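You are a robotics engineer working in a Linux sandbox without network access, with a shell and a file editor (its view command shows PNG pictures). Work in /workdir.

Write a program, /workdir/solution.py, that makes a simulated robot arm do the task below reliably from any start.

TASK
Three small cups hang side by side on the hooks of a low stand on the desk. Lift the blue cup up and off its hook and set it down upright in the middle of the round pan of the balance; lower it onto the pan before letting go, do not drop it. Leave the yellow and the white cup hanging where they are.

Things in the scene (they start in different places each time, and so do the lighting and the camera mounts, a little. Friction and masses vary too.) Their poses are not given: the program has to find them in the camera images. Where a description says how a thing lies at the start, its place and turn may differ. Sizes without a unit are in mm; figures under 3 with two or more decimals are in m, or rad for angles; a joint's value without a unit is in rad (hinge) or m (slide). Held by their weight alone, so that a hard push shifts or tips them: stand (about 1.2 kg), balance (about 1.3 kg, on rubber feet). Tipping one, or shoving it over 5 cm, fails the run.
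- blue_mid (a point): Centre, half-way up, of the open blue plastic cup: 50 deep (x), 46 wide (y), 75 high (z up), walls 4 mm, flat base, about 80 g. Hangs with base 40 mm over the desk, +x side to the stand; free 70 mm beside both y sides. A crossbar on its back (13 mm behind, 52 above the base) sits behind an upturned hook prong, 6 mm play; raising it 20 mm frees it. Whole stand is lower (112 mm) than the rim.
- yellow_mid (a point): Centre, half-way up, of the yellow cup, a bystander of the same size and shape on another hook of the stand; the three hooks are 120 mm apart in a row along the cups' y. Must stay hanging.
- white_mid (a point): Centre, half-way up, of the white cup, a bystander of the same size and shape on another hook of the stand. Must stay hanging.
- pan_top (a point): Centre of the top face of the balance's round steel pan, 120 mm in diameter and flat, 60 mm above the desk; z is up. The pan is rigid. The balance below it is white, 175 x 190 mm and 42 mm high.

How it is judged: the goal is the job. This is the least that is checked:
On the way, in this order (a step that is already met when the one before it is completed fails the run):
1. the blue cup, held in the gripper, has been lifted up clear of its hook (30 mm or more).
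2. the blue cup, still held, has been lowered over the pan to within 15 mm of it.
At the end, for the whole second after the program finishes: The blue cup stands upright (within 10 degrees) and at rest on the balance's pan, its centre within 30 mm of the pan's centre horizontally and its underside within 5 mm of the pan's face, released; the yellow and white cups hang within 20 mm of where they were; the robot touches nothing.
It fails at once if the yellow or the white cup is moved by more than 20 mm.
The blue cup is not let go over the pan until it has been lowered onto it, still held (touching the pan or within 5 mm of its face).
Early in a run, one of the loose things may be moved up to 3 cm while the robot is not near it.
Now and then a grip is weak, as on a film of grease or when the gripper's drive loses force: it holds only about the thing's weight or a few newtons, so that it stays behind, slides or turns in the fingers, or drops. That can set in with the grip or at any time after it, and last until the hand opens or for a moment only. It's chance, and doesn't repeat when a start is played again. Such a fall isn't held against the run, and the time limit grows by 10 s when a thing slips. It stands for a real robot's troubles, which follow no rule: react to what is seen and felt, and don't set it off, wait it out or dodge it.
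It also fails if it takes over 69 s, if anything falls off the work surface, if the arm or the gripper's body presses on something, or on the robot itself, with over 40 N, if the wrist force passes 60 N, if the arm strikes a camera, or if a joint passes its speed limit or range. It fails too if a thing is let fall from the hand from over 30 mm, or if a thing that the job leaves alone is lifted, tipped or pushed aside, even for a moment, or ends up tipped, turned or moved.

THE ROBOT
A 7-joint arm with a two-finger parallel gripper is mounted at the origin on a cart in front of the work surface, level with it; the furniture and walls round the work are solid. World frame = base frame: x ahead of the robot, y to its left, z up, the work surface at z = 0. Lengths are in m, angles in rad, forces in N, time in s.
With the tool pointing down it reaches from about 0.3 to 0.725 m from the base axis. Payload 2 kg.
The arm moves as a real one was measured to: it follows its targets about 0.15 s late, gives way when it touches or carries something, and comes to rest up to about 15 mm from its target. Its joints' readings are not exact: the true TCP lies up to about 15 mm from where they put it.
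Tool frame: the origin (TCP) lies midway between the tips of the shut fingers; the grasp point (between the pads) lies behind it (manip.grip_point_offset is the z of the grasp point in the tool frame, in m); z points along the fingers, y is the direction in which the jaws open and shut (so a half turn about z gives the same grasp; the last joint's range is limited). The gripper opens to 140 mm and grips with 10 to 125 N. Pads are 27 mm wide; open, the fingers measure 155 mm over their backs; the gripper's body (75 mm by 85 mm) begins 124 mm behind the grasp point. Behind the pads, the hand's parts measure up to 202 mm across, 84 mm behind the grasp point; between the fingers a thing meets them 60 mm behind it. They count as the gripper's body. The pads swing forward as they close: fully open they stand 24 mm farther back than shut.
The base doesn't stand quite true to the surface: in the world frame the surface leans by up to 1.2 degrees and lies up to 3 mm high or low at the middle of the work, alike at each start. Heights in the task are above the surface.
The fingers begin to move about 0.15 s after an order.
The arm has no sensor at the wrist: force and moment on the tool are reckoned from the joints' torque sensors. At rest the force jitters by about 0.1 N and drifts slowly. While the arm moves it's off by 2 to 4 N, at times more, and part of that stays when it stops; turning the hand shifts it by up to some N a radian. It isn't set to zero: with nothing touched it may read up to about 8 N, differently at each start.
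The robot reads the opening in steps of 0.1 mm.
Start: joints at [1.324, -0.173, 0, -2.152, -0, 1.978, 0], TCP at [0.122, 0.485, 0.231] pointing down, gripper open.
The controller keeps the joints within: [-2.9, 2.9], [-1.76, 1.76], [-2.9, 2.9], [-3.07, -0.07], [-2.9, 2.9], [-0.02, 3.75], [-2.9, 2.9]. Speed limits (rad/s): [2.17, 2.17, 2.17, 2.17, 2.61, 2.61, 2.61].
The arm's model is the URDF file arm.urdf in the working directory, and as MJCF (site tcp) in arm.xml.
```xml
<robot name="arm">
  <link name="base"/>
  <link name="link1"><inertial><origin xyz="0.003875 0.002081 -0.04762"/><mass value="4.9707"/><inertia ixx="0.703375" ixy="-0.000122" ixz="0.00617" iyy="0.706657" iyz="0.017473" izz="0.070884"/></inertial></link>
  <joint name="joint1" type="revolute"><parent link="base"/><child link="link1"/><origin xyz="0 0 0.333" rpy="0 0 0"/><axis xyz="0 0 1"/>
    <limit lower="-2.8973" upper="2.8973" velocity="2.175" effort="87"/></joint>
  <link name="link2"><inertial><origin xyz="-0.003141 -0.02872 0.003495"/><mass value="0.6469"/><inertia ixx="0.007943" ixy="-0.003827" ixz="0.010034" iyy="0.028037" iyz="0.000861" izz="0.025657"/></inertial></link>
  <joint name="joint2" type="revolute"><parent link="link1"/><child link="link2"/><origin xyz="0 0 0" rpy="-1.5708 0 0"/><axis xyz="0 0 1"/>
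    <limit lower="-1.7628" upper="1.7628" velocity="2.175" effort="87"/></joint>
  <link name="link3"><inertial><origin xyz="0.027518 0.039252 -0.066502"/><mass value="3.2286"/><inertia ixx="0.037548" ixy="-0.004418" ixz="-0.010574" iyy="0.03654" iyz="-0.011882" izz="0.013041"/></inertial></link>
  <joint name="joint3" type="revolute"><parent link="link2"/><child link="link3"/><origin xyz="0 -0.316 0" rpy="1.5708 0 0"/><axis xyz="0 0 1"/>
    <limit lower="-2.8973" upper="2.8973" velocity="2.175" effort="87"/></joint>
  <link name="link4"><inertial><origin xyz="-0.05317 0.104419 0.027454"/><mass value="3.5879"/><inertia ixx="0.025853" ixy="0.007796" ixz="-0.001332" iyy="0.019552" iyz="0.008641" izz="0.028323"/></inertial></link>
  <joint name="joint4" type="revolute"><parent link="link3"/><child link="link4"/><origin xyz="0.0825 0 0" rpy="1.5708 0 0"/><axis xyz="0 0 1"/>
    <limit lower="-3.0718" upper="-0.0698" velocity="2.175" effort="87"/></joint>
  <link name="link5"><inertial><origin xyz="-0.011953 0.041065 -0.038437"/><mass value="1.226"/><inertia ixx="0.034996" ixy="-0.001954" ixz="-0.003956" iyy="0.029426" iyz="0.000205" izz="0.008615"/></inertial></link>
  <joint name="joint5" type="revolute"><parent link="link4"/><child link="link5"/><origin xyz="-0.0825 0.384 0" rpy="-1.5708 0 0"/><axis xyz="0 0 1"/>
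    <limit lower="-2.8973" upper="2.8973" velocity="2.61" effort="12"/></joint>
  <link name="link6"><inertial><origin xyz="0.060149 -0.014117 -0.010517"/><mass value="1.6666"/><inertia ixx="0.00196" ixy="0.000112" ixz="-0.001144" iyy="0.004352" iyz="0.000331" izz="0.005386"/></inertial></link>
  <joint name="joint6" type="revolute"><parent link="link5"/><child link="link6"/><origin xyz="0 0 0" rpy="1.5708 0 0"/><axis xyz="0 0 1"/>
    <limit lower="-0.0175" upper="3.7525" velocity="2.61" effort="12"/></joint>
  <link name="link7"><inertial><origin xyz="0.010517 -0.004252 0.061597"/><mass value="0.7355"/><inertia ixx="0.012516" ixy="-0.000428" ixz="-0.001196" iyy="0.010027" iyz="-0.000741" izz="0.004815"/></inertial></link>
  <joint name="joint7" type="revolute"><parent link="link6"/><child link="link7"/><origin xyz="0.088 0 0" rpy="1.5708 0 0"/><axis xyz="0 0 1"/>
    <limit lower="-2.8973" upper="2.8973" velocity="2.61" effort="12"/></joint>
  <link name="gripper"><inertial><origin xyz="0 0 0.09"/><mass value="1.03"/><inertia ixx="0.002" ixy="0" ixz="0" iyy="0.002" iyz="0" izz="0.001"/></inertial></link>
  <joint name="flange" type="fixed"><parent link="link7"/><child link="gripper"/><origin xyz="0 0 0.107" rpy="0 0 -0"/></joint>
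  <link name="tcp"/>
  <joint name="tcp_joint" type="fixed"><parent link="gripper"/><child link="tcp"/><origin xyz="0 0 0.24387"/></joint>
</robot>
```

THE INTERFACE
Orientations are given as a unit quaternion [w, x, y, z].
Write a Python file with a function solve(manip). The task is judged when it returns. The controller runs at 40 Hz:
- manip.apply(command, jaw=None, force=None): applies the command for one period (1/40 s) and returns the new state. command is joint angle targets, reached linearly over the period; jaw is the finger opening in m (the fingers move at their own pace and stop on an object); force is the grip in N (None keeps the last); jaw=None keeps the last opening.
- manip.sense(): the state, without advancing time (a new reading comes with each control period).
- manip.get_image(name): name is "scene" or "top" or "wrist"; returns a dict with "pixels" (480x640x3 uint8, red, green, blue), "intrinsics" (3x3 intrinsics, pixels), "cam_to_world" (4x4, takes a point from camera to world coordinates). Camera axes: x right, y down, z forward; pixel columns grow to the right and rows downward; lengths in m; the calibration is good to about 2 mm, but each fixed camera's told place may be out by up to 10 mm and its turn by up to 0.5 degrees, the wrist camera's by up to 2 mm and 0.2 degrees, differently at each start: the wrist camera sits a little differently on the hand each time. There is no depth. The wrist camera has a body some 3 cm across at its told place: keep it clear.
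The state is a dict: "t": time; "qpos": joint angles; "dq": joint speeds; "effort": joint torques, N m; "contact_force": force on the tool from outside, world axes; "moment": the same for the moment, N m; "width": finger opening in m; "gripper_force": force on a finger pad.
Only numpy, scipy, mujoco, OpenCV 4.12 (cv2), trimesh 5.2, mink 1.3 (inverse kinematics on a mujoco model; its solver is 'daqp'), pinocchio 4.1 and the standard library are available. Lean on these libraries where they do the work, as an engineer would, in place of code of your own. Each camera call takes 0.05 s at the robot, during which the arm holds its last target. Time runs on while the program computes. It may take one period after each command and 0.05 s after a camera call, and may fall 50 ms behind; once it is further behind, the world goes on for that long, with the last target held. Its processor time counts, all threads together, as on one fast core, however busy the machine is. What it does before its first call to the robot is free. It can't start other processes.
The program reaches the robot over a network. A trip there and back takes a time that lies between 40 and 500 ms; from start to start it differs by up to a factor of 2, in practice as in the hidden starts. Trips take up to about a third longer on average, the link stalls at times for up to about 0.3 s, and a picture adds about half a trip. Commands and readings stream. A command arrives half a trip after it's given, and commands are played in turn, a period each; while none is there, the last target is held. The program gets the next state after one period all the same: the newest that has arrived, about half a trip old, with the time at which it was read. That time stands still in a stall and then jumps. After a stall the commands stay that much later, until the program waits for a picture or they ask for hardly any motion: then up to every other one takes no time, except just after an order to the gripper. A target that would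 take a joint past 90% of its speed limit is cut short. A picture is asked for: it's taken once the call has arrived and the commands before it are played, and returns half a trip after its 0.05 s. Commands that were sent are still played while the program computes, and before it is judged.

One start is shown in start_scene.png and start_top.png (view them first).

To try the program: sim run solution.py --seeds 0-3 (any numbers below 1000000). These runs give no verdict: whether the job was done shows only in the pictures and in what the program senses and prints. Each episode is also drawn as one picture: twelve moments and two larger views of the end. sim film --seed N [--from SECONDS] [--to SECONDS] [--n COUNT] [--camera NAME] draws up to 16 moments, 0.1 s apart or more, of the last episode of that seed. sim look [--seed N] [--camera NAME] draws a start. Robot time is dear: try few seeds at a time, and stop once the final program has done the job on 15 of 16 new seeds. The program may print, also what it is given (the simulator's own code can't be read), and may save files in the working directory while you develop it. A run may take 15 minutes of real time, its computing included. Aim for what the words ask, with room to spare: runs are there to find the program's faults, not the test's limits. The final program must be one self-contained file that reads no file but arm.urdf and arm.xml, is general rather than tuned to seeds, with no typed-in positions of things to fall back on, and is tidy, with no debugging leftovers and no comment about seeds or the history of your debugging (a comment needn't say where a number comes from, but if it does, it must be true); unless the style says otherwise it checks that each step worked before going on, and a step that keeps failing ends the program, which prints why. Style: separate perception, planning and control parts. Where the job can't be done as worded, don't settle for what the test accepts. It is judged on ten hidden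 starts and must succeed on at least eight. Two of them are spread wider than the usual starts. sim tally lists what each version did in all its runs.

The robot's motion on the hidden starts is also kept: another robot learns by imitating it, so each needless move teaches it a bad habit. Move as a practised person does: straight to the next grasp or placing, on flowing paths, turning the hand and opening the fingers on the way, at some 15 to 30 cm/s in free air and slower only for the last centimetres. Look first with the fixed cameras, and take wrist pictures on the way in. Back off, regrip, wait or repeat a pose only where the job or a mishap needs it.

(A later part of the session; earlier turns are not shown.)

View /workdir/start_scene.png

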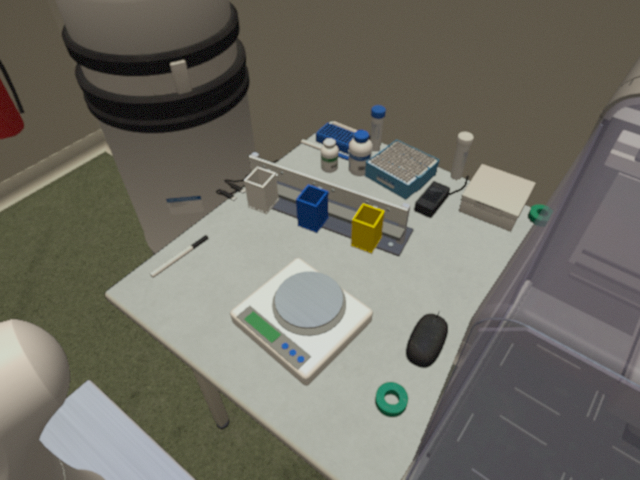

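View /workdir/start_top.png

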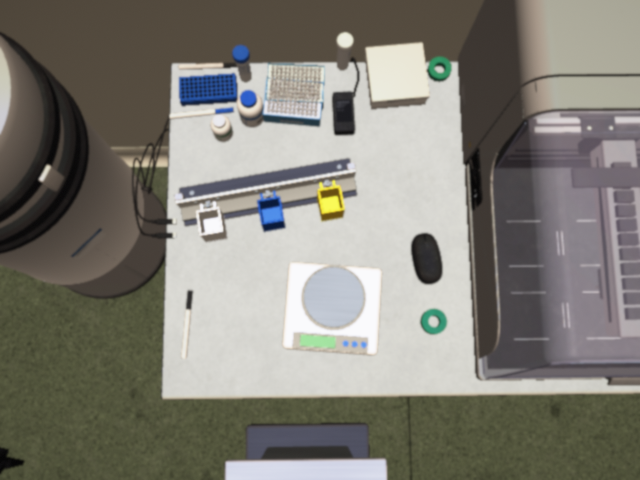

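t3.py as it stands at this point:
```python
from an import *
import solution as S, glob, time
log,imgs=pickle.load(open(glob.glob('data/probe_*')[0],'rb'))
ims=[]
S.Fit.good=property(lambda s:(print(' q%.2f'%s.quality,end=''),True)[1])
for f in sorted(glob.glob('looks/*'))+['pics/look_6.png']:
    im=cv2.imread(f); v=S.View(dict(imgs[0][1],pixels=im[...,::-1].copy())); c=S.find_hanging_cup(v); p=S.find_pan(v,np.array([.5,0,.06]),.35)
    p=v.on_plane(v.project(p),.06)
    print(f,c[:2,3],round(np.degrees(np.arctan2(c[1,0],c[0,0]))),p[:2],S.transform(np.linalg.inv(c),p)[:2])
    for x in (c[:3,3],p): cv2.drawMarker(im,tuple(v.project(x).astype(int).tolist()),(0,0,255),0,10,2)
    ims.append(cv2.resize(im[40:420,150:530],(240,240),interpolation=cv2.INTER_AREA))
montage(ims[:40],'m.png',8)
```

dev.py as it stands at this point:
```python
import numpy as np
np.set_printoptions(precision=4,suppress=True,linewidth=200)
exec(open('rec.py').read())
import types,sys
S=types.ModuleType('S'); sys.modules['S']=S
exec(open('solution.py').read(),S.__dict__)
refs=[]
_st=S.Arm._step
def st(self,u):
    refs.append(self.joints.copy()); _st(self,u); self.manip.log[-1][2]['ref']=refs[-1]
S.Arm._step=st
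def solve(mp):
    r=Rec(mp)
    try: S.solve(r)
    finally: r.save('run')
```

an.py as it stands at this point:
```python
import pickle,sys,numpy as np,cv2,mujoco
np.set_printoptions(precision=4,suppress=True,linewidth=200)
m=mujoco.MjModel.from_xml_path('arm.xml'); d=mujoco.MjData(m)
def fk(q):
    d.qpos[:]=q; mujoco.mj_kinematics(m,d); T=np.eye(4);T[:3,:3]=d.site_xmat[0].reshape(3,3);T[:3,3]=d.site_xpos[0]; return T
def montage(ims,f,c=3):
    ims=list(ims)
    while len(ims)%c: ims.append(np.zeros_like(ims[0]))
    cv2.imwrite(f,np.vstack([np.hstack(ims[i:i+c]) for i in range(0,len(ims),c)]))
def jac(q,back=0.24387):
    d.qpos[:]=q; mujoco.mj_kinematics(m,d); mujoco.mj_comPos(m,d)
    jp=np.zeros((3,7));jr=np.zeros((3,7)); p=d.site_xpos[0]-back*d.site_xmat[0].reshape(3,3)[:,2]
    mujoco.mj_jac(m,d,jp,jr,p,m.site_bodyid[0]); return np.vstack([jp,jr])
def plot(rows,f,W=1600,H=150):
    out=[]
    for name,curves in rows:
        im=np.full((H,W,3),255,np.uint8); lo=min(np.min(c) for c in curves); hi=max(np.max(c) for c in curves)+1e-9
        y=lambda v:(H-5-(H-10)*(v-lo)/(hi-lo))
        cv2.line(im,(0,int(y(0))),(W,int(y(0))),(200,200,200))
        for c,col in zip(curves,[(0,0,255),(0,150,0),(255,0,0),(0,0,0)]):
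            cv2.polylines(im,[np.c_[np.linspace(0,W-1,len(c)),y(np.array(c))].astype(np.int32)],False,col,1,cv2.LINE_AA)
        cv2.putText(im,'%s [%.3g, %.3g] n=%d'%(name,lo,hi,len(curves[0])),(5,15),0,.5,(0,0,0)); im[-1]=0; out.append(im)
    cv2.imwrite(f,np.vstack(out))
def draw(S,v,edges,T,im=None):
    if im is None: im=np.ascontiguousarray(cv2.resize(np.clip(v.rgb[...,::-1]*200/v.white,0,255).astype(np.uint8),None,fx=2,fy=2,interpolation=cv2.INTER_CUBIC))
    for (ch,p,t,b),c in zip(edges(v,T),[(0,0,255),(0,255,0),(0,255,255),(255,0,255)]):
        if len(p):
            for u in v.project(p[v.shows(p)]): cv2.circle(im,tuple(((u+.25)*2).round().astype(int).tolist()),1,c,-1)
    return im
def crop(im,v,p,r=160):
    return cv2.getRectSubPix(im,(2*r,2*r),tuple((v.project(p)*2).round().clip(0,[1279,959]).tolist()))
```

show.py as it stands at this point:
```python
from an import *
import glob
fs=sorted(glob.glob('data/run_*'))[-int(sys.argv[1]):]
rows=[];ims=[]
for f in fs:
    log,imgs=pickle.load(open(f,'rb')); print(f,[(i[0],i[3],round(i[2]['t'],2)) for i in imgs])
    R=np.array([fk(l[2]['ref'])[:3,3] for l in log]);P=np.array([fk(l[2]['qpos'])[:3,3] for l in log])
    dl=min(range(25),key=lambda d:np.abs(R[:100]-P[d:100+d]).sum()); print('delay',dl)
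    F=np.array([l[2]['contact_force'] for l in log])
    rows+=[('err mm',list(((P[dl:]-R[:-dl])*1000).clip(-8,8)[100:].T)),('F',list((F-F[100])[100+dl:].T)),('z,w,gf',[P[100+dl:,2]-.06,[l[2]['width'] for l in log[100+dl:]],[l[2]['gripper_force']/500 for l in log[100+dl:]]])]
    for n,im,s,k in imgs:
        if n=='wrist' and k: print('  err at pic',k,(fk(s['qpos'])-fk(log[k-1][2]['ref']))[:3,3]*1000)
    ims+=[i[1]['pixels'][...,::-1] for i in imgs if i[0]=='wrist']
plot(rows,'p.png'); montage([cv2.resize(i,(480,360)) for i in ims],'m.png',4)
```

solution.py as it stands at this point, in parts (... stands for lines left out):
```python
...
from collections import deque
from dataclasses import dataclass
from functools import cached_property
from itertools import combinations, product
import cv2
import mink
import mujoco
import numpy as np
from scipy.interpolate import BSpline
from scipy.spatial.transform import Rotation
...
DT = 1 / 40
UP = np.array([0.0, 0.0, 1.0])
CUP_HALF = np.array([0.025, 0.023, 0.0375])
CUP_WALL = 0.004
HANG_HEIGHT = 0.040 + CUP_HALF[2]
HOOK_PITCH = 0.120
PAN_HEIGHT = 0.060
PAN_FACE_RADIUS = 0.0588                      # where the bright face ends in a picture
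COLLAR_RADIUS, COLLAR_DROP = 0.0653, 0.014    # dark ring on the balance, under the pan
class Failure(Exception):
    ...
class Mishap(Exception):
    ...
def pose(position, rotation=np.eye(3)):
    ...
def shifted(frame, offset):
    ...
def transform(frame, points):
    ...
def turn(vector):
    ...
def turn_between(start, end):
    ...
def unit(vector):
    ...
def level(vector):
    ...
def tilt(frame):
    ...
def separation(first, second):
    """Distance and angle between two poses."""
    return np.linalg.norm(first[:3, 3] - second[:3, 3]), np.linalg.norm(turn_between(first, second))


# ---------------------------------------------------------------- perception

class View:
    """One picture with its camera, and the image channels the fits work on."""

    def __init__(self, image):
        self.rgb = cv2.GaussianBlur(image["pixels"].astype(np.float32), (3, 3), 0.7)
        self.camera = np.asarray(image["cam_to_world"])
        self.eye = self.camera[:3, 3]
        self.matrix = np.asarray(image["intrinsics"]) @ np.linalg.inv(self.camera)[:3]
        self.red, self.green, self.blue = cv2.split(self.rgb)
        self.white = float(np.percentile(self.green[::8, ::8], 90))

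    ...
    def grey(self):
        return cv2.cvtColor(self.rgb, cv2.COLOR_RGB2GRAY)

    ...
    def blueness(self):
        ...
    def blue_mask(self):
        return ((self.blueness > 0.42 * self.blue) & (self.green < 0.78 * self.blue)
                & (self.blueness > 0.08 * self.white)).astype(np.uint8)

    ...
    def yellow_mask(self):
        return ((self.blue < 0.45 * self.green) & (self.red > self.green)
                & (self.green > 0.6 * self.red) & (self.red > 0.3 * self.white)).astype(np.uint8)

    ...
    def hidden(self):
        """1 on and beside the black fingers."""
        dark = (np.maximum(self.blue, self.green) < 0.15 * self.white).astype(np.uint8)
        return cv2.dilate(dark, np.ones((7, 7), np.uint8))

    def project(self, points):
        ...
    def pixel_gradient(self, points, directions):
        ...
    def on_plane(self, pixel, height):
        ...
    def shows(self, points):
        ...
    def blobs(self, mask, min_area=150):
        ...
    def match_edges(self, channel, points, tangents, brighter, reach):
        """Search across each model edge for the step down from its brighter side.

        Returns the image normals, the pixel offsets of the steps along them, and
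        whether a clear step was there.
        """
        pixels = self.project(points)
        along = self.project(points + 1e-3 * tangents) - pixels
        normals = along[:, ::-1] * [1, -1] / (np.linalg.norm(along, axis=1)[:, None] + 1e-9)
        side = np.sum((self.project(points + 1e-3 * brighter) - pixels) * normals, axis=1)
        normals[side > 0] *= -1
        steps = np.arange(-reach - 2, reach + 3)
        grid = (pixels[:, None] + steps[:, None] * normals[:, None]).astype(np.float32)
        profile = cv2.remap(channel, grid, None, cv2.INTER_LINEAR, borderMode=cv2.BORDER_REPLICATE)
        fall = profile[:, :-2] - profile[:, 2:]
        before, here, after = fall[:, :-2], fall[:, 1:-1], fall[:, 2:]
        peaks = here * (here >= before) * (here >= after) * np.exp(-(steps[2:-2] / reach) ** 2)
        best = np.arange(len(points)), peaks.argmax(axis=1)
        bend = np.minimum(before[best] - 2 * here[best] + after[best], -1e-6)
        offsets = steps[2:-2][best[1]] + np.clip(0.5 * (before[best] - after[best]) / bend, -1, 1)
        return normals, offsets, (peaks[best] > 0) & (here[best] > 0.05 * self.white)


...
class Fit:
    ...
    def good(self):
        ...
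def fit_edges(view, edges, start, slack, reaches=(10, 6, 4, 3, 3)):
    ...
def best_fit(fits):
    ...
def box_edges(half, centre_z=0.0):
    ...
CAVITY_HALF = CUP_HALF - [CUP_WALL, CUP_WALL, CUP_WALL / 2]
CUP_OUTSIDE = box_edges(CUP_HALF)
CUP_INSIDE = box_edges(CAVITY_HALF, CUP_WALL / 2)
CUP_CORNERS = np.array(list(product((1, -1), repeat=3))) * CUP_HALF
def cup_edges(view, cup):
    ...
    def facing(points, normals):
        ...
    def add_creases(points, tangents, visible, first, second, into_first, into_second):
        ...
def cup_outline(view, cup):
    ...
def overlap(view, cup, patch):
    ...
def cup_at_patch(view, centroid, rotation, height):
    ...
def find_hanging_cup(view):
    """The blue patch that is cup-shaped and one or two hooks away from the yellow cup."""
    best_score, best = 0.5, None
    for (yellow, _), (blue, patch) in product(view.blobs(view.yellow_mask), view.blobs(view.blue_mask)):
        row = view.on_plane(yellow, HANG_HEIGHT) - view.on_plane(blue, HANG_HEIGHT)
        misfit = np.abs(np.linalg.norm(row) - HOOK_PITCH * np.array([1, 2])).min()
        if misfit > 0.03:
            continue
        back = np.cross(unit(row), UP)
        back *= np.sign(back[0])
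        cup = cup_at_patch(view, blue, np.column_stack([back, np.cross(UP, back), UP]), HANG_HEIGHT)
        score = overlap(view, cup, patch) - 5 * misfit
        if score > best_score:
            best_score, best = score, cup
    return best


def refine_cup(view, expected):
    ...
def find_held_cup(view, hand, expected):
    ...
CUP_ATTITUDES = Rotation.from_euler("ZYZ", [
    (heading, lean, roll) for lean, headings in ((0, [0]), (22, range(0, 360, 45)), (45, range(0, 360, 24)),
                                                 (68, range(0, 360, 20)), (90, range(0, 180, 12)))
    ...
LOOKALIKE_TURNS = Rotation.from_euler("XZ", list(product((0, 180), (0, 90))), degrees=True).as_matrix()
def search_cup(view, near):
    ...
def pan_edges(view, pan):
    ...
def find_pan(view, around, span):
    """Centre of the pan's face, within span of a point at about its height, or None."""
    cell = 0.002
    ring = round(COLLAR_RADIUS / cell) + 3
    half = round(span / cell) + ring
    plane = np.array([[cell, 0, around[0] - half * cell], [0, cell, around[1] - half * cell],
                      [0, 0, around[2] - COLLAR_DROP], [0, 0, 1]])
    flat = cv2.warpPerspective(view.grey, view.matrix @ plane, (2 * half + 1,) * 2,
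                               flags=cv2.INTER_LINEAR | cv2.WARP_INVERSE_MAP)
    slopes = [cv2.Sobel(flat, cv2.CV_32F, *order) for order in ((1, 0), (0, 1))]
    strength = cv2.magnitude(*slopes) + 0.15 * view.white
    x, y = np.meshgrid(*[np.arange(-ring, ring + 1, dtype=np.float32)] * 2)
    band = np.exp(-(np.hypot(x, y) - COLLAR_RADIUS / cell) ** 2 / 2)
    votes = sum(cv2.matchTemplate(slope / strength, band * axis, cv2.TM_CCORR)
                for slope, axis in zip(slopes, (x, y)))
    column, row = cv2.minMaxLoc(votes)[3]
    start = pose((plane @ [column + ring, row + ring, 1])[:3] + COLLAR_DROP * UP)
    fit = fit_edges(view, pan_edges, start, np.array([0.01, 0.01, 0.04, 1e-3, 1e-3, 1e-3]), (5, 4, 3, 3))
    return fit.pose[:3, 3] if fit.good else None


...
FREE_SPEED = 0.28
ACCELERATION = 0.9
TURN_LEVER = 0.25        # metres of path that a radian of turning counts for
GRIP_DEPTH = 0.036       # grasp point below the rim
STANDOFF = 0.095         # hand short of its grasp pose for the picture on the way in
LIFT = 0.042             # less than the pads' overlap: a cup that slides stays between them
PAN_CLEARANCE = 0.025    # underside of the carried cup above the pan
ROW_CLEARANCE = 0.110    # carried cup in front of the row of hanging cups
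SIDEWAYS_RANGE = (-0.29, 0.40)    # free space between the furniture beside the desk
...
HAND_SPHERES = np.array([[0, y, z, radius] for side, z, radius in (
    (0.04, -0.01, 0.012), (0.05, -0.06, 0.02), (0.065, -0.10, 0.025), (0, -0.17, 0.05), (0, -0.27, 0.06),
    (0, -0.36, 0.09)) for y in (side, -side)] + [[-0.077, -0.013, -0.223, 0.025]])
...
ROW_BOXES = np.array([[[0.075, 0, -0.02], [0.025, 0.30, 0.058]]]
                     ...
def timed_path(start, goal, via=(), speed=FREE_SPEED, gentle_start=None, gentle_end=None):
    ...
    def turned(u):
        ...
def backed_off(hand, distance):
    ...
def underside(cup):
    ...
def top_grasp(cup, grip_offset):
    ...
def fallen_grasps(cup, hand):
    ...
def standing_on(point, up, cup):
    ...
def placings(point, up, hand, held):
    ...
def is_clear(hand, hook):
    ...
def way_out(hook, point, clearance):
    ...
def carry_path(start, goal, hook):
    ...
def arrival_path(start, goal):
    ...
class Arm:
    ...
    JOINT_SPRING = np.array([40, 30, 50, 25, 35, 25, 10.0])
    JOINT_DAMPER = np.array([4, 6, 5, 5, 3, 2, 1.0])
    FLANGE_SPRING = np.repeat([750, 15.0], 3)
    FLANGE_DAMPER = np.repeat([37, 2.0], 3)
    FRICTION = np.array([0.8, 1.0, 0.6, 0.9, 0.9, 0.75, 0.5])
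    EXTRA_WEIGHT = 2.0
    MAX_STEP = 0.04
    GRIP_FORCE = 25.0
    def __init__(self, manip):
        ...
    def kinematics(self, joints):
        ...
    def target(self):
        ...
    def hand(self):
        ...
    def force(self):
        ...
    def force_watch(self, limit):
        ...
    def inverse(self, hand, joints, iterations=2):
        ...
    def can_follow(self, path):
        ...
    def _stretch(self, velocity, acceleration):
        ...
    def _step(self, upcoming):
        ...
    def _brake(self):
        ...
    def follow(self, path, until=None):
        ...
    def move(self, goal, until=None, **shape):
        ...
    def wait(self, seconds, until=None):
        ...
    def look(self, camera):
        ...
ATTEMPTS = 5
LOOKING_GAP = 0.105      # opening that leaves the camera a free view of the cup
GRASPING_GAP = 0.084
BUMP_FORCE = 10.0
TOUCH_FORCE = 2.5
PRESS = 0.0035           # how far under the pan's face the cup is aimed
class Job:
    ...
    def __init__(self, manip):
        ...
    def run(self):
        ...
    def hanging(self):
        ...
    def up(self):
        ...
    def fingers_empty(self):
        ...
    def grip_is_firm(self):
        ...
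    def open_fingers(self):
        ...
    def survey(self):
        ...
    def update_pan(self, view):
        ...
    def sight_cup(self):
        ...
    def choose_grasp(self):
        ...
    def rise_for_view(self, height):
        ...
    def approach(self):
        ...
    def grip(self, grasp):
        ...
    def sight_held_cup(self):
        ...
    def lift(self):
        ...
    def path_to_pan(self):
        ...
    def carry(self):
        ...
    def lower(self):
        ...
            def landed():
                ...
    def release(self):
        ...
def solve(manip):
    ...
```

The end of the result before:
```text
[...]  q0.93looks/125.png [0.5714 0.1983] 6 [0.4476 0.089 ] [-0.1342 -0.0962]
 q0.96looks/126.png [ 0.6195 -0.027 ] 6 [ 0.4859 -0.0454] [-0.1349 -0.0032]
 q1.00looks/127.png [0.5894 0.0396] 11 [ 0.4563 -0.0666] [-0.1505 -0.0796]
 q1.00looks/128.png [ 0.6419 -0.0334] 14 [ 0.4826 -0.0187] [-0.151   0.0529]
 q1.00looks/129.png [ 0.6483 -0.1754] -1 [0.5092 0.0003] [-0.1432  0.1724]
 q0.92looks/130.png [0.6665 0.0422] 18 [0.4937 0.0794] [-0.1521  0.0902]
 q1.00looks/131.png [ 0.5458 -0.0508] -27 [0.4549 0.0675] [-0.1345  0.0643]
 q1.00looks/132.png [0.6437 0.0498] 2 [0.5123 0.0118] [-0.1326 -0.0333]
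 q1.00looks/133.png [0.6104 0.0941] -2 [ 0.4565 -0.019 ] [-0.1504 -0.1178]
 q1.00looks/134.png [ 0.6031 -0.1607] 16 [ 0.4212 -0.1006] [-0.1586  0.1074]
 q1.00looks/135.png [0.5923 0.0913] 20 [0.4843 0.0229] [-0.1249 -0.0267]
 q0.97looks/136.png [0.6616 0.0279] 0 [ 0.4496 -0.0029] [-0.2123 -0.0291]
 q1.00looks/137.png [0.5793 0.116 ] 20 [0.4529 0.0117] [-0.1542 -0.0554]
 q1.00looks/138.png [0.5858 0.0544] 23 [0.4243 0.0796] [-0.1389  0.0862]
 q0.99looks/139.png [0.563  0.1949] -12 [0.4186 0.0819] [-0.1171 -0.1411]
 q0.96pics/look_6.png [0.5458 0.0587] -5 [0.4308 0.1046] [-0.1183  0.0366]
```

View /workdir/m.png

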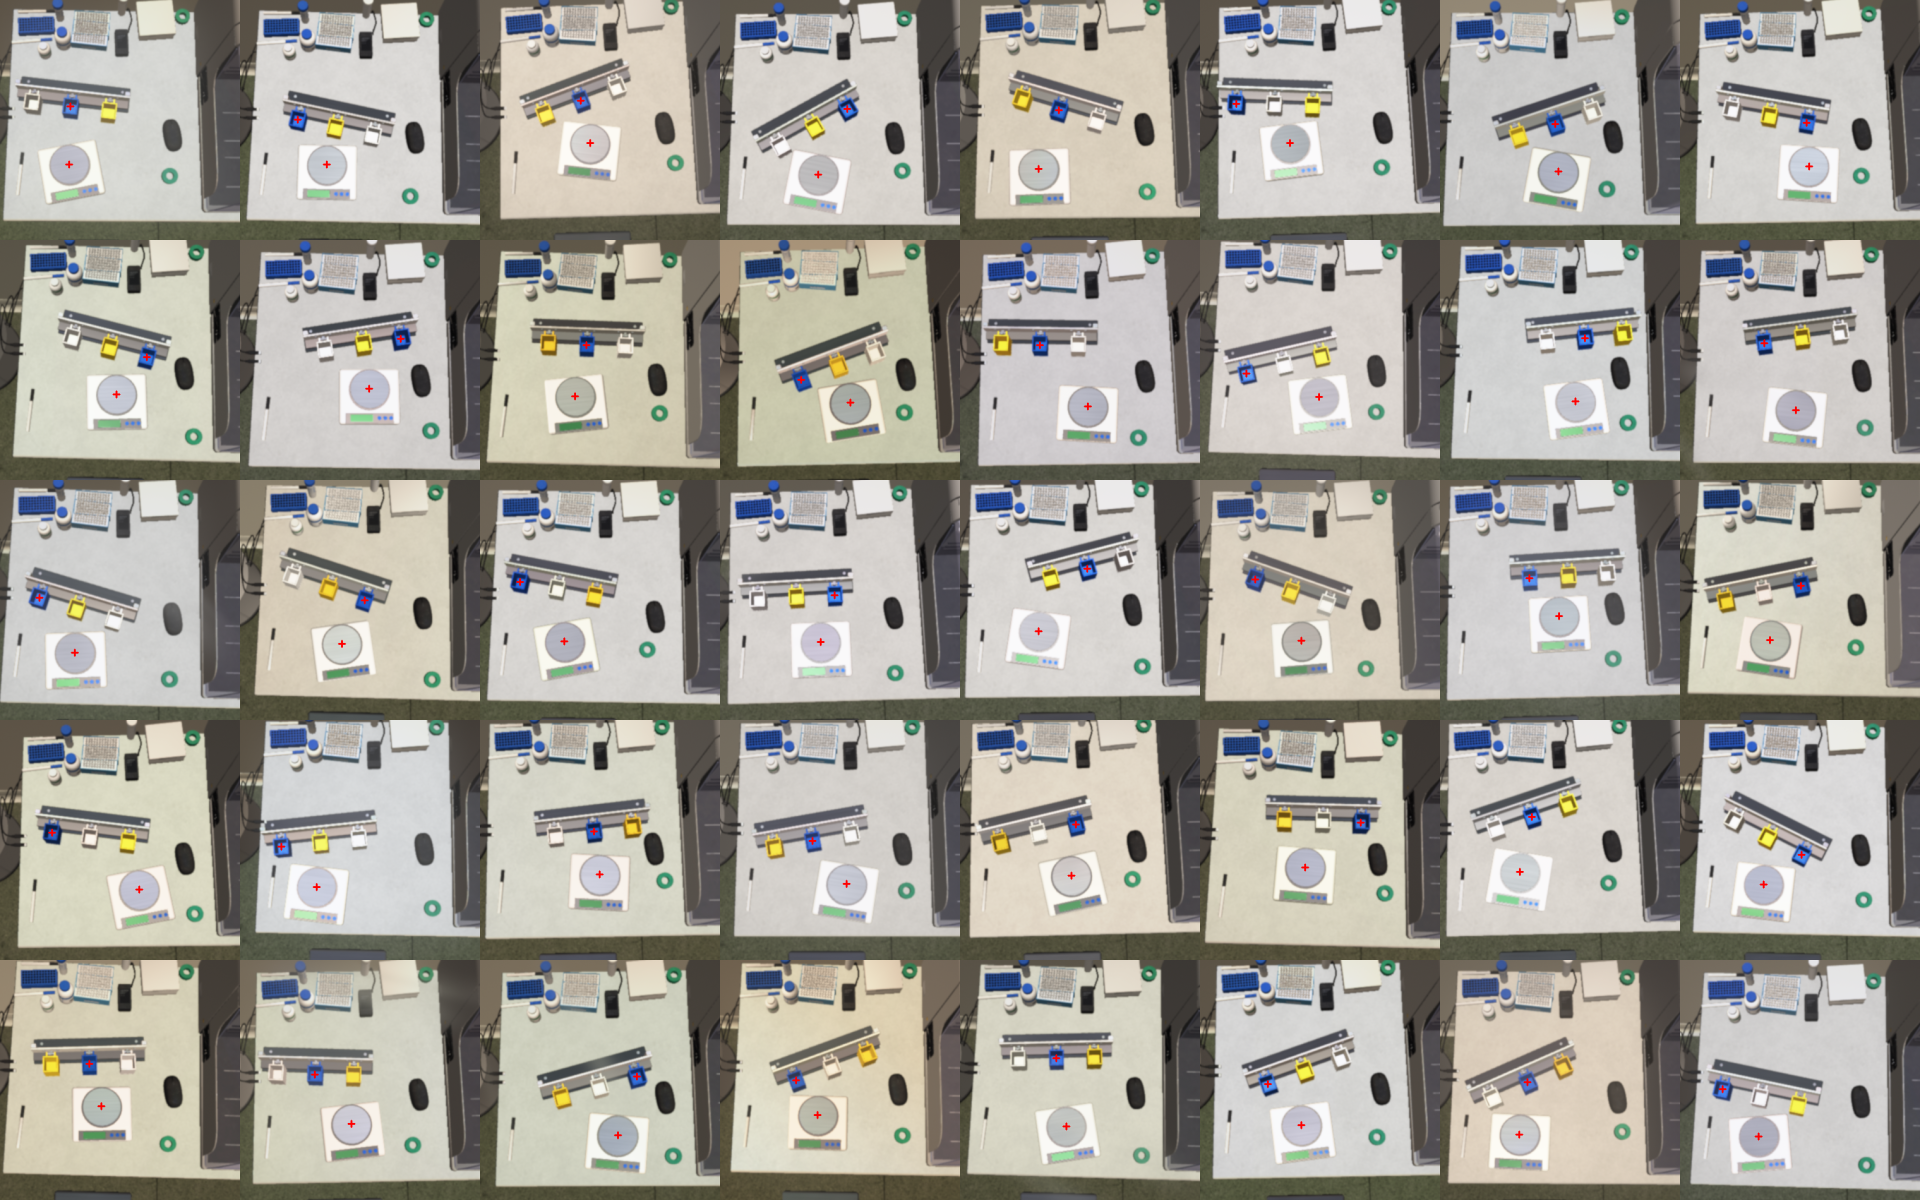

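```bash
cd /workdir; time (for s in $(seq 140 339); do f=$(sim look --seed $s --camera top | awk '{print $2}'); mv $f looks/$s.png; done); cat > t3.py <<'E'
from an import *
import solution as S, glob, time
log,imgs=pickle.load(open(glob.glob('data/probe_*')[0],'rb'))
R=[]
for f in sorted(glob.glob('looks/*')):
    im=cv2.imread(f); v=S.View(dict(imgs[0][1],pixels=im[...,::-1].copy())); c=S.find_hanging_cup(v); p=S.find_pan(v,np.array([.5,0,.06]),.35)
    if c is None or p is None: print('FAIL',f,c,p); continue
    p=v.on_plane(v.project(p),.06)
    R.append([int(f[6:9]),*c[:2,3],np.degrees(np.arctan2(c[1,0],c[0,0])),*p[:2],*S.transform(np.linalg.inv(c),p)[:2]])
R=np.array(R)
for k in (1,2,3,6): print(k); o=R[np.argsort(R[:,k])]; print(o[:6 if k==2 else 2]); print(o[-2:])
E
python t3.py
```

```bash
cd /workdir; sim run dev.py --seeds 3-6; python show.py 4
```

```text
FAIL looks/191.png None [0.4751 0.1236 0.0449]
FAIL looks/197.png None [0.4449 0.0388 0.0364]
FAIL looks/318.png None [ 0.4823 -0.0137 -0.0124]
FAIL looks/333.png None [ 0.4535 -0.0103  0.0312]
1
[[184.       0.5126   0.2058  15.9117   0.4102  -0.0512  -0.169   -0.2191]
 [292.       0.5201   0.1371  24.712    0.4511  -0.0158  -0.1266  -0.1101]]
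[[312.       0.6993   0.0488 -13.6912   0.5381   0.0958  -0.1678   0.0076]
 [215.       0.7064   0.2008  -1.252    0.482    0.0727  -0.2216  -0.133 ]]
2
[[177.       0.6274  -0.2098  -2.9244   0.5103   0.029   -0.1291   0.2325]
 [299.       0.6717  -0.2014   8.2007   0.4621   0.0341  -0.1739   0.2629]
 [329.       0.597   -0.1957  -3.1653   0.4862  -0.0555  -0.1184   0.1339]
 [223.       0.6638  -0.1839  11.0294   0.4458  -0.037   -0.1859   0.186 ]
 [201.       0.6632  -0.1805   1.3655   0.4409  -0.0549  -0.2192   0.1308]
 [274.       0.6318  -0.1802 -15.3507   0.5517  -0.0337  -0.116    0.1201]]
[[294.       0.5417   0.2245   9.8317   0.4481  -0.0317  -0.136   -0.2365]
 [210.       0.6013   0.2347  -9.7451   0.4507   0.1263  -0.13    -0.1323]]
3
[[296.       0.5624  -0.0873 -29.7064   0.5208   0.069   -0.1135   0.1151]
 [281.       0.6761   0.1173 -27.9335   0.5064   0.0993  -0.1415  -0.0954]]
[[276.       0.5826   0.1153  25.4516   0.4601   0.1156  -0.1105   0.053 ]
 [103.       0.6283  -0.069   30.031    0.4239   0.0217  -0.1315   0.1809]]
6
[[317.       0.6751  -0.0167   4.2567   0.4268  -0.0351  -0.249    0.0001]
 [259.       0.6139  -0.1326 -16.4252   0.4227   0.0877  -0.2457   0.1572]]
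[[283.       0.571    0.2139  -7.3987   0.4243  -0.0833  -0.1072  -0.3135]
 [237.       0.5988  -0.0782  14.5474   0.4523   0.1153  -0.0932   0.2241]]

real	7m15.426s
user	0m5.534s
sys	0m1.424s
```

```text
seed 3: ran (12.31 s)
  peaks (forces smoothed over 0.04 s; joint_speed as a share of its limit): {'wrist_N': 4.82, 'joint_speed': 0.41}
  printed:
    Done: the blue cup stands 2 mm from the middle of the pan.
    saved data/run_17992205677.pkl
seed 4: ran (12.34 s)
  peaks (forces smoothed over 0.04 s; joint_speed as a share of its limit): {'wrist_N': 4.76, 'joint_speed': 0.35}
  printed:
    Done: the blue cup stands 2 mm from the middle of the pan.
    saved data/run_17992205686.pkl
seed 5: ran (11.58 s)
  peaks (forces smoothed over 0.04 s; joint_speed as a share of its limit): {'wrist_N': 4.79, 'joint_speed': 0.33}
  printed:
    Done: the blue cup stands 2 mm from the middle of the pan.
    saved data/run_17992205671.pkl
seed 6: ran (12.38 s)
  peaks (forces smoothed over 0.04 s; joint_speed as a share of its limit): {'wrist_N': 4.22, 'joint_speed': 0.37}
  printed:
    Done: the blue cup stands 2 mm from the middle of the pan.
    saved data/run_17992205682.pkl
seed 3 drawn, picture: /workdir/pics/film_8_3.png
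seed 4 drawn, picture: /workdir/pics/film_8_4.png
seed 5 drawn, picture: /workdir/pics/film_8_5.png
seed 6 drawn, picture: /workdir/pics/film_8_6.png
4 run
data/run_17992205671.pkl [('top', 0, 0.12), ('wrist', 129, 3.83), ('wrist', 222, 6.38), ('wrist', 271, 7.83), ('wrist', 357, 10.22)]
delay 13
  err at pic 129 [ 0.9969  0.709  -1.2655]
  err at pic 222 [ 2.3392  0.1821 -0.7089]
  err at pic 271 [ 0.0671 -0.5047 -1.3542]
  err at pic 357 [2.009  0.038  0.6526]
data/run_17992205677.pkl [('top', 0, 0.23), ('wrist', 134, 3.94), ('wrist', 231, 6.7), ('wrist', 278, 8.28), ('wrist', 369, 10.92)]
delay 12
  err at pic 134 [ 0.8173 -0.1202 -1.3186]
  err at pic 231 [ 2.7771  0.5751 -0.6985]
  err at pic 278 [ 0.7984  0.1721 -1.9373]
  err at pic 369 [ 2.1646 -0.2699  0.2984]
data/run_17992205682.pkl [('top', 0, 0.17), ('wrist', 135, 4.05), ('wrist', 230, 6.72), ('wrist', 288, 8.43), ('wrist', 375, 11.01)]
delay 18
  err at pic 135 [ 0.7642  0.0809 -1.4499]
  err at pic 230 [ 2.5247  0.0625 -0.6821]
  err at pic 288 [ 0.0762 -0.0968 -1.5514]
  err at pic 375 [ 1.2838  0.1563 -0.3124]
data/run_17992205686.pkl [('top', 0, 0.17), ('wrist', 150, 4.35), ('wrist', 243, 6.9), ('wrist', 300, 8.55), ('wrist', 387, 10.99)]
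delay 8
  err at pic 150 [ 1.107  -0.0382 -1.2911]
  err at pic 243 [ 2.5909 -0.3926 -0.5471]
  err at pic 300 [ 0.1228 -0.6686 -1.3601]
  err at pic 387 [ 2.0492 -0.1598  0.5468]
```

```bash
cd /workdir; python - <<'E'
from an import *
import solution as S, glob
log,imgs=pickle.load(open(glob.glob('data/probe_*')[0],'rb'))
o=[]
for n in (191,197,318,333,177,237):
    im=cv2.imread('looks/%d.png'%n); v=S.View(dict(imgs[0][1],pixels=im[...,::-1].copy()))
    print(n,v.white,[(c.round(),p.sum(),v.rgb[p].mean(0)) for c,p in v.blobs(v.yellow_mask,30)],'\n  ',[(c.round(),p.sum()) for c,p in v.blobs(v.blue_mask,30)])
    m_=im.copy(); m_[v.blue_mask>0]=(0,0,255); m_[v.yellow_mask>0]=(0,255,0)
    o+=[cv2.resize(x[120:360,170:490],None,fx=1.5,fy=1.5) for x in (im,m_)]
montage(o,'m.png',4)
E
```

View /workdir/m.png

View /workdir/pics/film_8_4.png

```text
191 216.0 [(array([293., 233.]), np.int64(661), array([199.6997, 171.3752,  47.0298], dtype=float32))] 
   [(array([236.,  41.]), np.int64(199)), (array([200.,  77.]), np.int64(1148)), (array([244.,  86.]), np.int64(161)), (array([233., 231.]), np.int64(422))]
197 214.1655731201172 [(array([333., 247.]), np.int64(511), array([224.8385, 211.9592,  82.8333], dtype=float32))] 
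   [(array([266.,  54.]), np.int64(186)), (array([231.,  87.]), np.int64(1265)), (array([270.,  99.]), np.int64(161)), (array([223., 200.]), np.int64(432))]
318 217.4593963623047 [(array([347., 220.]), np.int64(97), array([220.7271, 208.242 ,  89.0985], dtype=float32))] 
   [(array([245.,  43.]), np.int64(224)), (array([211.,  77.]), np.int64(1400)), (array([251.,  88.]), np.int64(182)), (array([227.,  99.]), np.int64(45)), (array([231., 228.]), np.int64(618))]
333 210.92556762695312 [(array([358., 214.]), np.int64(521), array([216.8004, 180.5486,  66.3767], dtype=float32))] 
   [(array([254.,  51.]), np.int64(181)), (array([222.,  85.]), np.int64(1354)), (array([261.,  95.]), np.int64(160)), (array([238., 107.]), np.int64(32)), (array([298., 210.]), np.int64(428))]
177 211.87828063964844 [(array([303., 206.]), np.int64(526), array([222.6122, 206.9212,  79.1177], dtype=float32))] 
   [(array([244.,  46.]), np.int64(219)), (array([212.,  81.]), np.int64(1445)), (array([251.,  91.]), np.int64(190)), (array([228., 103.]), np.int64(51)), (array([423., 212.]), np.int64(849))]
237 205.34141540527344 [(array([415., 211.]), np.int64(839), array([179.7523, 141.6363,  37.4966], dtype=float32))] 
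   [(array([237.,  52.]), np.int64(226)), (array([205.,  88.]), np.int64(1497)), (array([245.,  97.]), np.int64(192)), (array([221., 109.]), np.int64(49)), (array([356., 226.]), np.int64(801))]
```

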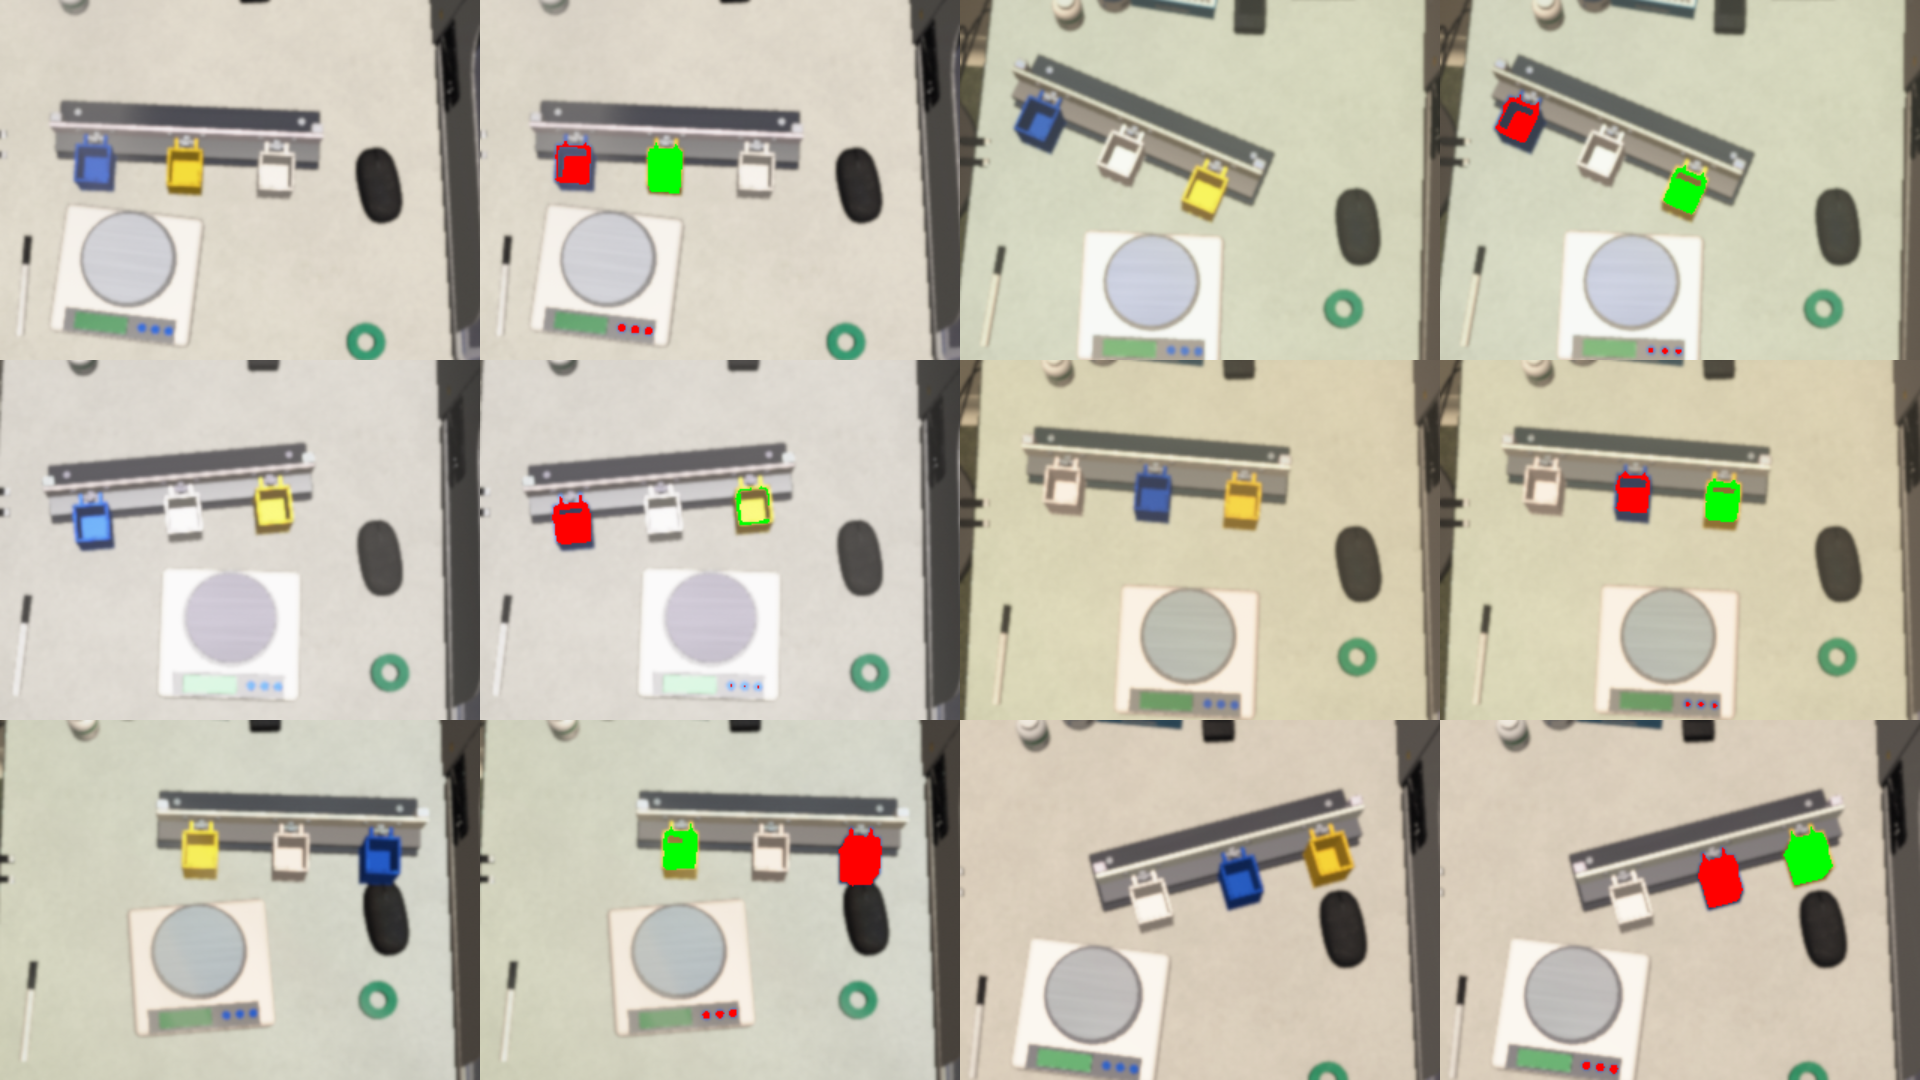

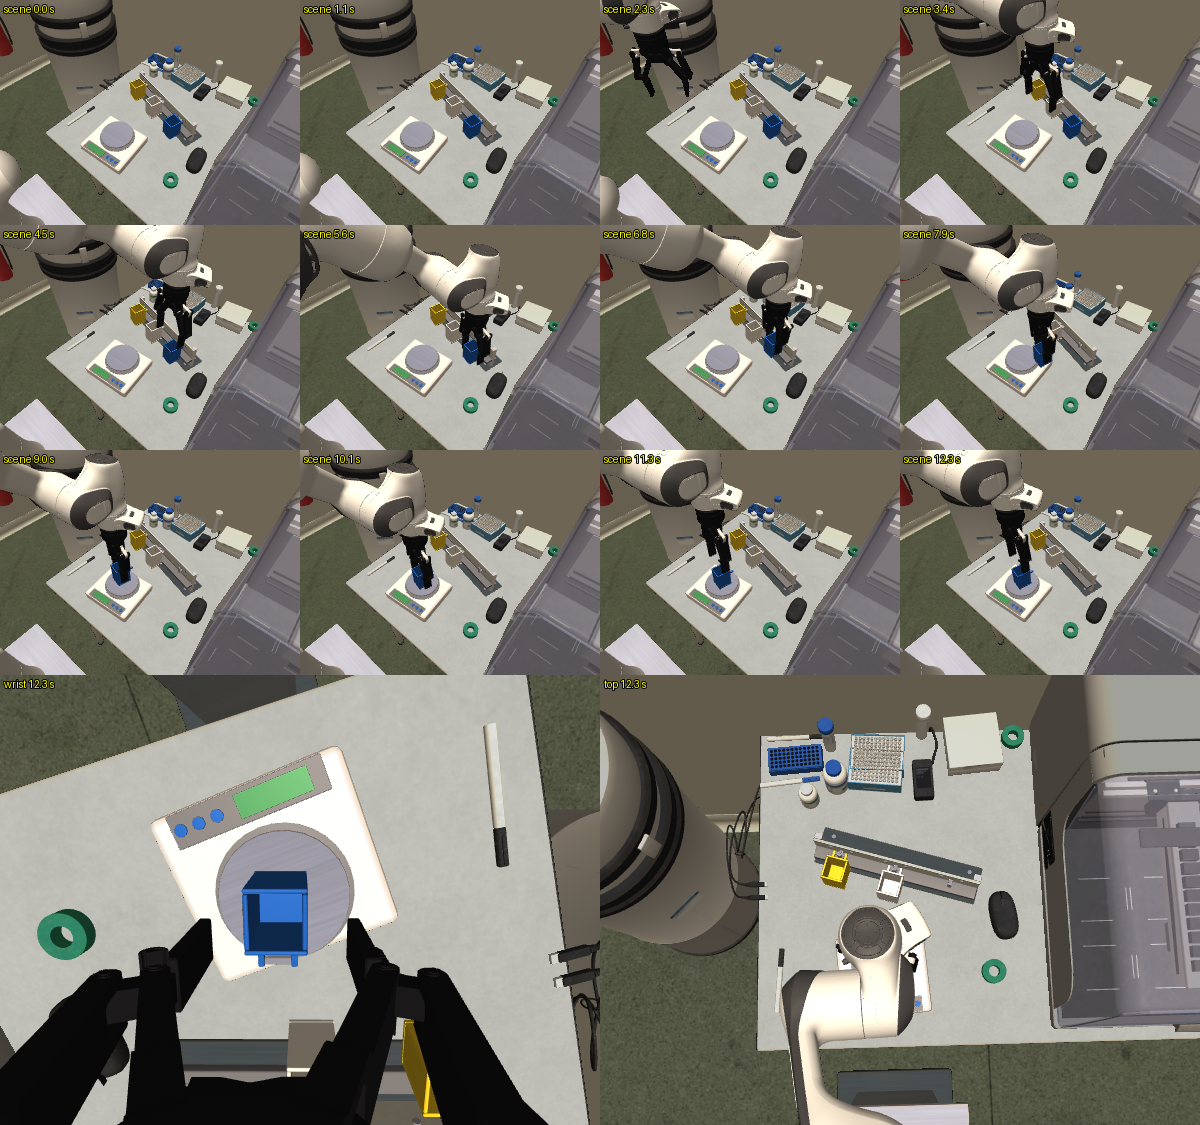

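```bash
cd /workdir; python - <<'E'
p='parts/1_perc.py'; s=open(p).read()
s=s.replace('''    """One picture with its camera, and the image channels the fits work on."""
''','''    """One picture with its camera, its colours scaled so that black is 0 and white about 1."""
''')
s=s.replace('''        self.rgb = cv2.GaussianBlur(image["pixels"].astype(np.float32), (3, 3), 0.7)
''','''        rgb = cv2.GaussianBlur(image["pixels"].astype(np.float32), (3, 3), 0.7)
        sample = rgb[::6, ::6].reshape(-1, 3)
        black, white = np.percentile(sample, 0.3), np.percentile(sample, 90, axis=0)
        self.red, self.green, self.blue = [(channel - float(black)) / float(bright - black)
                                           for channel, bright in zip(cv2.split(rgb), white)]
''')
s=s.replace('''        self.red, self.green, self.blue = cv2.split(self.rgb)
        self.white = float(np.percentile(self.green[::8, ::8], 90))
''','')
s=s.replace("cv2.cvtColor(self.rgb, cv2.COLOR_RGB2GRAY)","(self.red + self.green + self.blue) / 3")
s=s.replace("0.42 * self.blue) & (self.green < 0.78 * self.blue)","0.38 * self.blue) & (self.green < 0.8 * self.blue)").replace("0.08 * self.white","0.10")
s=s.replace('''((self.blue < 0.45 * self.green) & (self.red > self.green)
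                & (self.green > 0.6 * self.red) & (self.red > 0.3 * self.white))''','''((self.blue < 0.6 * self.green) & (self.red > 0.92 * self.green)
                & (self.green > 0.6 * self.red) & (self.red > 0.25))''')
s=s.replace("< 0.15 * self.white","< 0.10").replace("0.05 * self.white","0.05").replace("0.15 * view.white","0.15")
s=s.replace("best_score, best = 0.5, None","best_score, best = 0.4, None")
open(p,'w').write(s)
s=open('an.py').read().replace("v.rgb[...,::-1]*200/v.white","np.dstack([v.blue,v.green,v.red])*200"); open('an.py','w').write(s)
E
cat parts/*.py > solution.py; cat > t3.py <<'E'
from an import *
import solution as S, glob, time
log,imgs=pickle.load(open(glob.glob('data/probe_*')[0],'rb'))
R=[]; ov=S.overlap; L=[]
S.overlap=lambda *a:(L.append(ov(*a)),L[-1])[1]
for f in sorted(glob.glob('looks/*')):
    L.clear();im=cv2.imread(f); v=S.View(dict(imgs[0][1],pixels=im[...,::-1].copy())); c=S.find_hanging_cup(v); p=S.find_pan(v,np.array([.5,0,.06]),.35)
    if c is None or p is None: print('FAIL',f,c,p); continue
    p=v.on_plane(v.project(p),.06); L+=[0]; L.sort()
    R.append([int(f[6:9]),*c[:2,3],np.degrees(np.arctan2(c[1,0],c[0,0])),*p[:2],*S.transform(np.linalg.inv(c),p)[:2],L[-1],L[-2]])
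R=np.array(R)
for k in (1,3,6,8,9): print(k); o=R[np.argsort(R[:,k])]; print(o[:3]); print(o[-3:])
S.overlap=ov
for f in sorted(glob.glob('data/run_*')):
    log,imgs=pickle.load(open(f,'rb')); v=S.View(imgs[0][1]); c=S.find_hanging_cup(v); p=S.find_pan(v,np.array([.5,0,.06]),.35)
    v=S.View(imgs[1][1]); a=S.refine_cup(v,c); t=time.time(); b=S.search_cup(v,c[:3,3]); t=time.time()-t
    print(a.quality,a.seen,a.support,b.support,S.separation(a.pose,b.pose),t)
E
python t3.py
```

```text
1
[[184.       0.5132   0.2059  15.8563   0.4102  -0.0512  -0.1694  -0.2192   0.8641   0.    ]
 [292.       0.5207   0.1375  24.7024   0.4512  -0.0158  -0.1273  -0.1102   0.8514   0.0912]
 [310.       0.5253   0.135   19.2801   0.4179  -0.1026  -0.1799  -0.1889   0.8661   0.1139]]
[[312.       0.6996   0.0489 -13.3809   0.5381   0.0959  -0.168    0.0083   0.858    0.    ]
 [198.       0.6999  -0.0383  11.2478   0.4745  -0.0287  -0.2192   0.0534   0.8626   0.4371]
 [215.       0.7072   0.2005  -1.0704   0.482    0.0727  -0.2228  -0.1319   0.8681   0.2265]]
3
[[296.       0.563   -0.0876 -30.1984   0.5208   0.069   -0.1152   0.1141   0.8487   0.    ]
 [281.       0.6761   0.1167 -28.5256   0.5064   0.0993  -0.1408  -0.0963   0.8523   0.    ]
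 [228.       0.5603  -0.0929 -28.0788   0.4887   0.0727  -0.1412   0.1124   0.8475   0.0672]]
[[292.       0.5207   0.1375  24.7024   0.4512  -0.0158  -0.1273  -0.1102   0.8514   0.0912]
 [276.       0.5829   0.1154  25.636    0.4601   0.1157  -0.1105   0.0534   0.851    0.    ]
 [103.       0.6285  -0.0689  29.5555   0.4239   0.0217  -0.1333   0.1797   0.8629   0.0665]]
6
[[335.       0.6978  -0.1202   3.9689   0.4444  -0.072   -0.2494   0.0656   0.8884   0.2103]
 [317.       0.6744  -0.0164   5.1837   0.4268  -0.0351  -0.2483   0.0037   0.8356   0.4397]
 [259.       0.6143  -0.1328 -16.6077   0.4227   0.0877  -0.2466   0.1565   0.8385   0.2008]]
[[288.       0.5698   0.188    3.694    0.4721   0.0044  -0.1093  -0.1769   0.8726   0.1049]
 [283.       0.5715   0.2136  -7.4237   0.4243  -0.0833  -0.1077  -0.3134   0.8635   0.    ]
 [237.       0.5996  -0.078   14.4862   0.4523   0.1153  -0.0942   0.2241   0.8742   0.    ]]
8
[[318.       0.5945   0.1676   5.3019   0.4742  -0.0131  -0.1366  -0.1689   0.7752   0.    ]
 [191.       0.5928   0.1657  -2.7696   0.4735   0.1222  -0.1171  -0.0492   0.7775   0.0826]
 [337.       0.6656  -0.1448  21.5109   0.445   -0.1206  -0.1964   0.1035   0.7826   0.    ]]
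[[111.       0.5301   0.0741  20.3068   0.4599  -0.0778  -0.1186  -0.118    0.8925   0.0845]
 [229.       0.5694   0.2112   5.73     0.4723   0.0253  -0.1151  -0.1752   0.8928   0.0509]
 [199.       0.6866  -0.0277  15.7071   0.4566   0.0488  -0.2007   0.1359   0.8956   0.    ]]
9
[[100.       0.6334   0.1086  -6.4016   0.4558   0.1119  -0.1769  -0.0165   0.8118   0.    ]
 [101.       0.5938   0.1471 -12.0548   0.4541   0.0577  -0.1179  -0.1166   0.8308   0.    ]
 [106.       0.5793  -0.0312  18.6445   0.4328  -0.0403  -0.1417   0.0382   0.8783   0.    ]]
[[256.       0.6752   0.1109   5.3543   0.5155  -0.0369  -0.1728  -0.1322   0.8909   0.4508]
 [179.       0.5826   0.0317 -22.8625   0.4505   0.1138  -0.1536   0.0244   0.8636   0.4713]
 [274.       0.6316  -0.1802 -15.5147   0.5518  -0.0337  -0.1161   0.1198   0.8238   0.5231]]
0.8651685393258427 1.0 130 130 (np.float64(0.00025770217628588276), np.float64(0.000609041717449812)) 0.19631004333496094
0.8306878306878307 1.0 125 127 (np.float64(0.00027535354257904353), np.float64(0.0011717686494249486)) 0.18103408813476562
0.8700564971751412 1.0 131 131 (np.float64(0.0001833015424940868), np.float64(0.0005914377260306084)) 0.17975926399230957
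0.9096045197740112 1.0 145 154 (np.float64(0.0004772479284512802), np.float64(0.0025322573696514522)) 0.2060253620147705
0.9209039548022598 1.0 149 92 (np.float64(0.0029084667735526956), np.float64(3.0916064286585634)) 0.1786971092224121
0.8806818181818182 1.0 134 106 (np.float64(0.003719904054227537), np.float64(3.1290602149825193)) 0.17849063873291016
```

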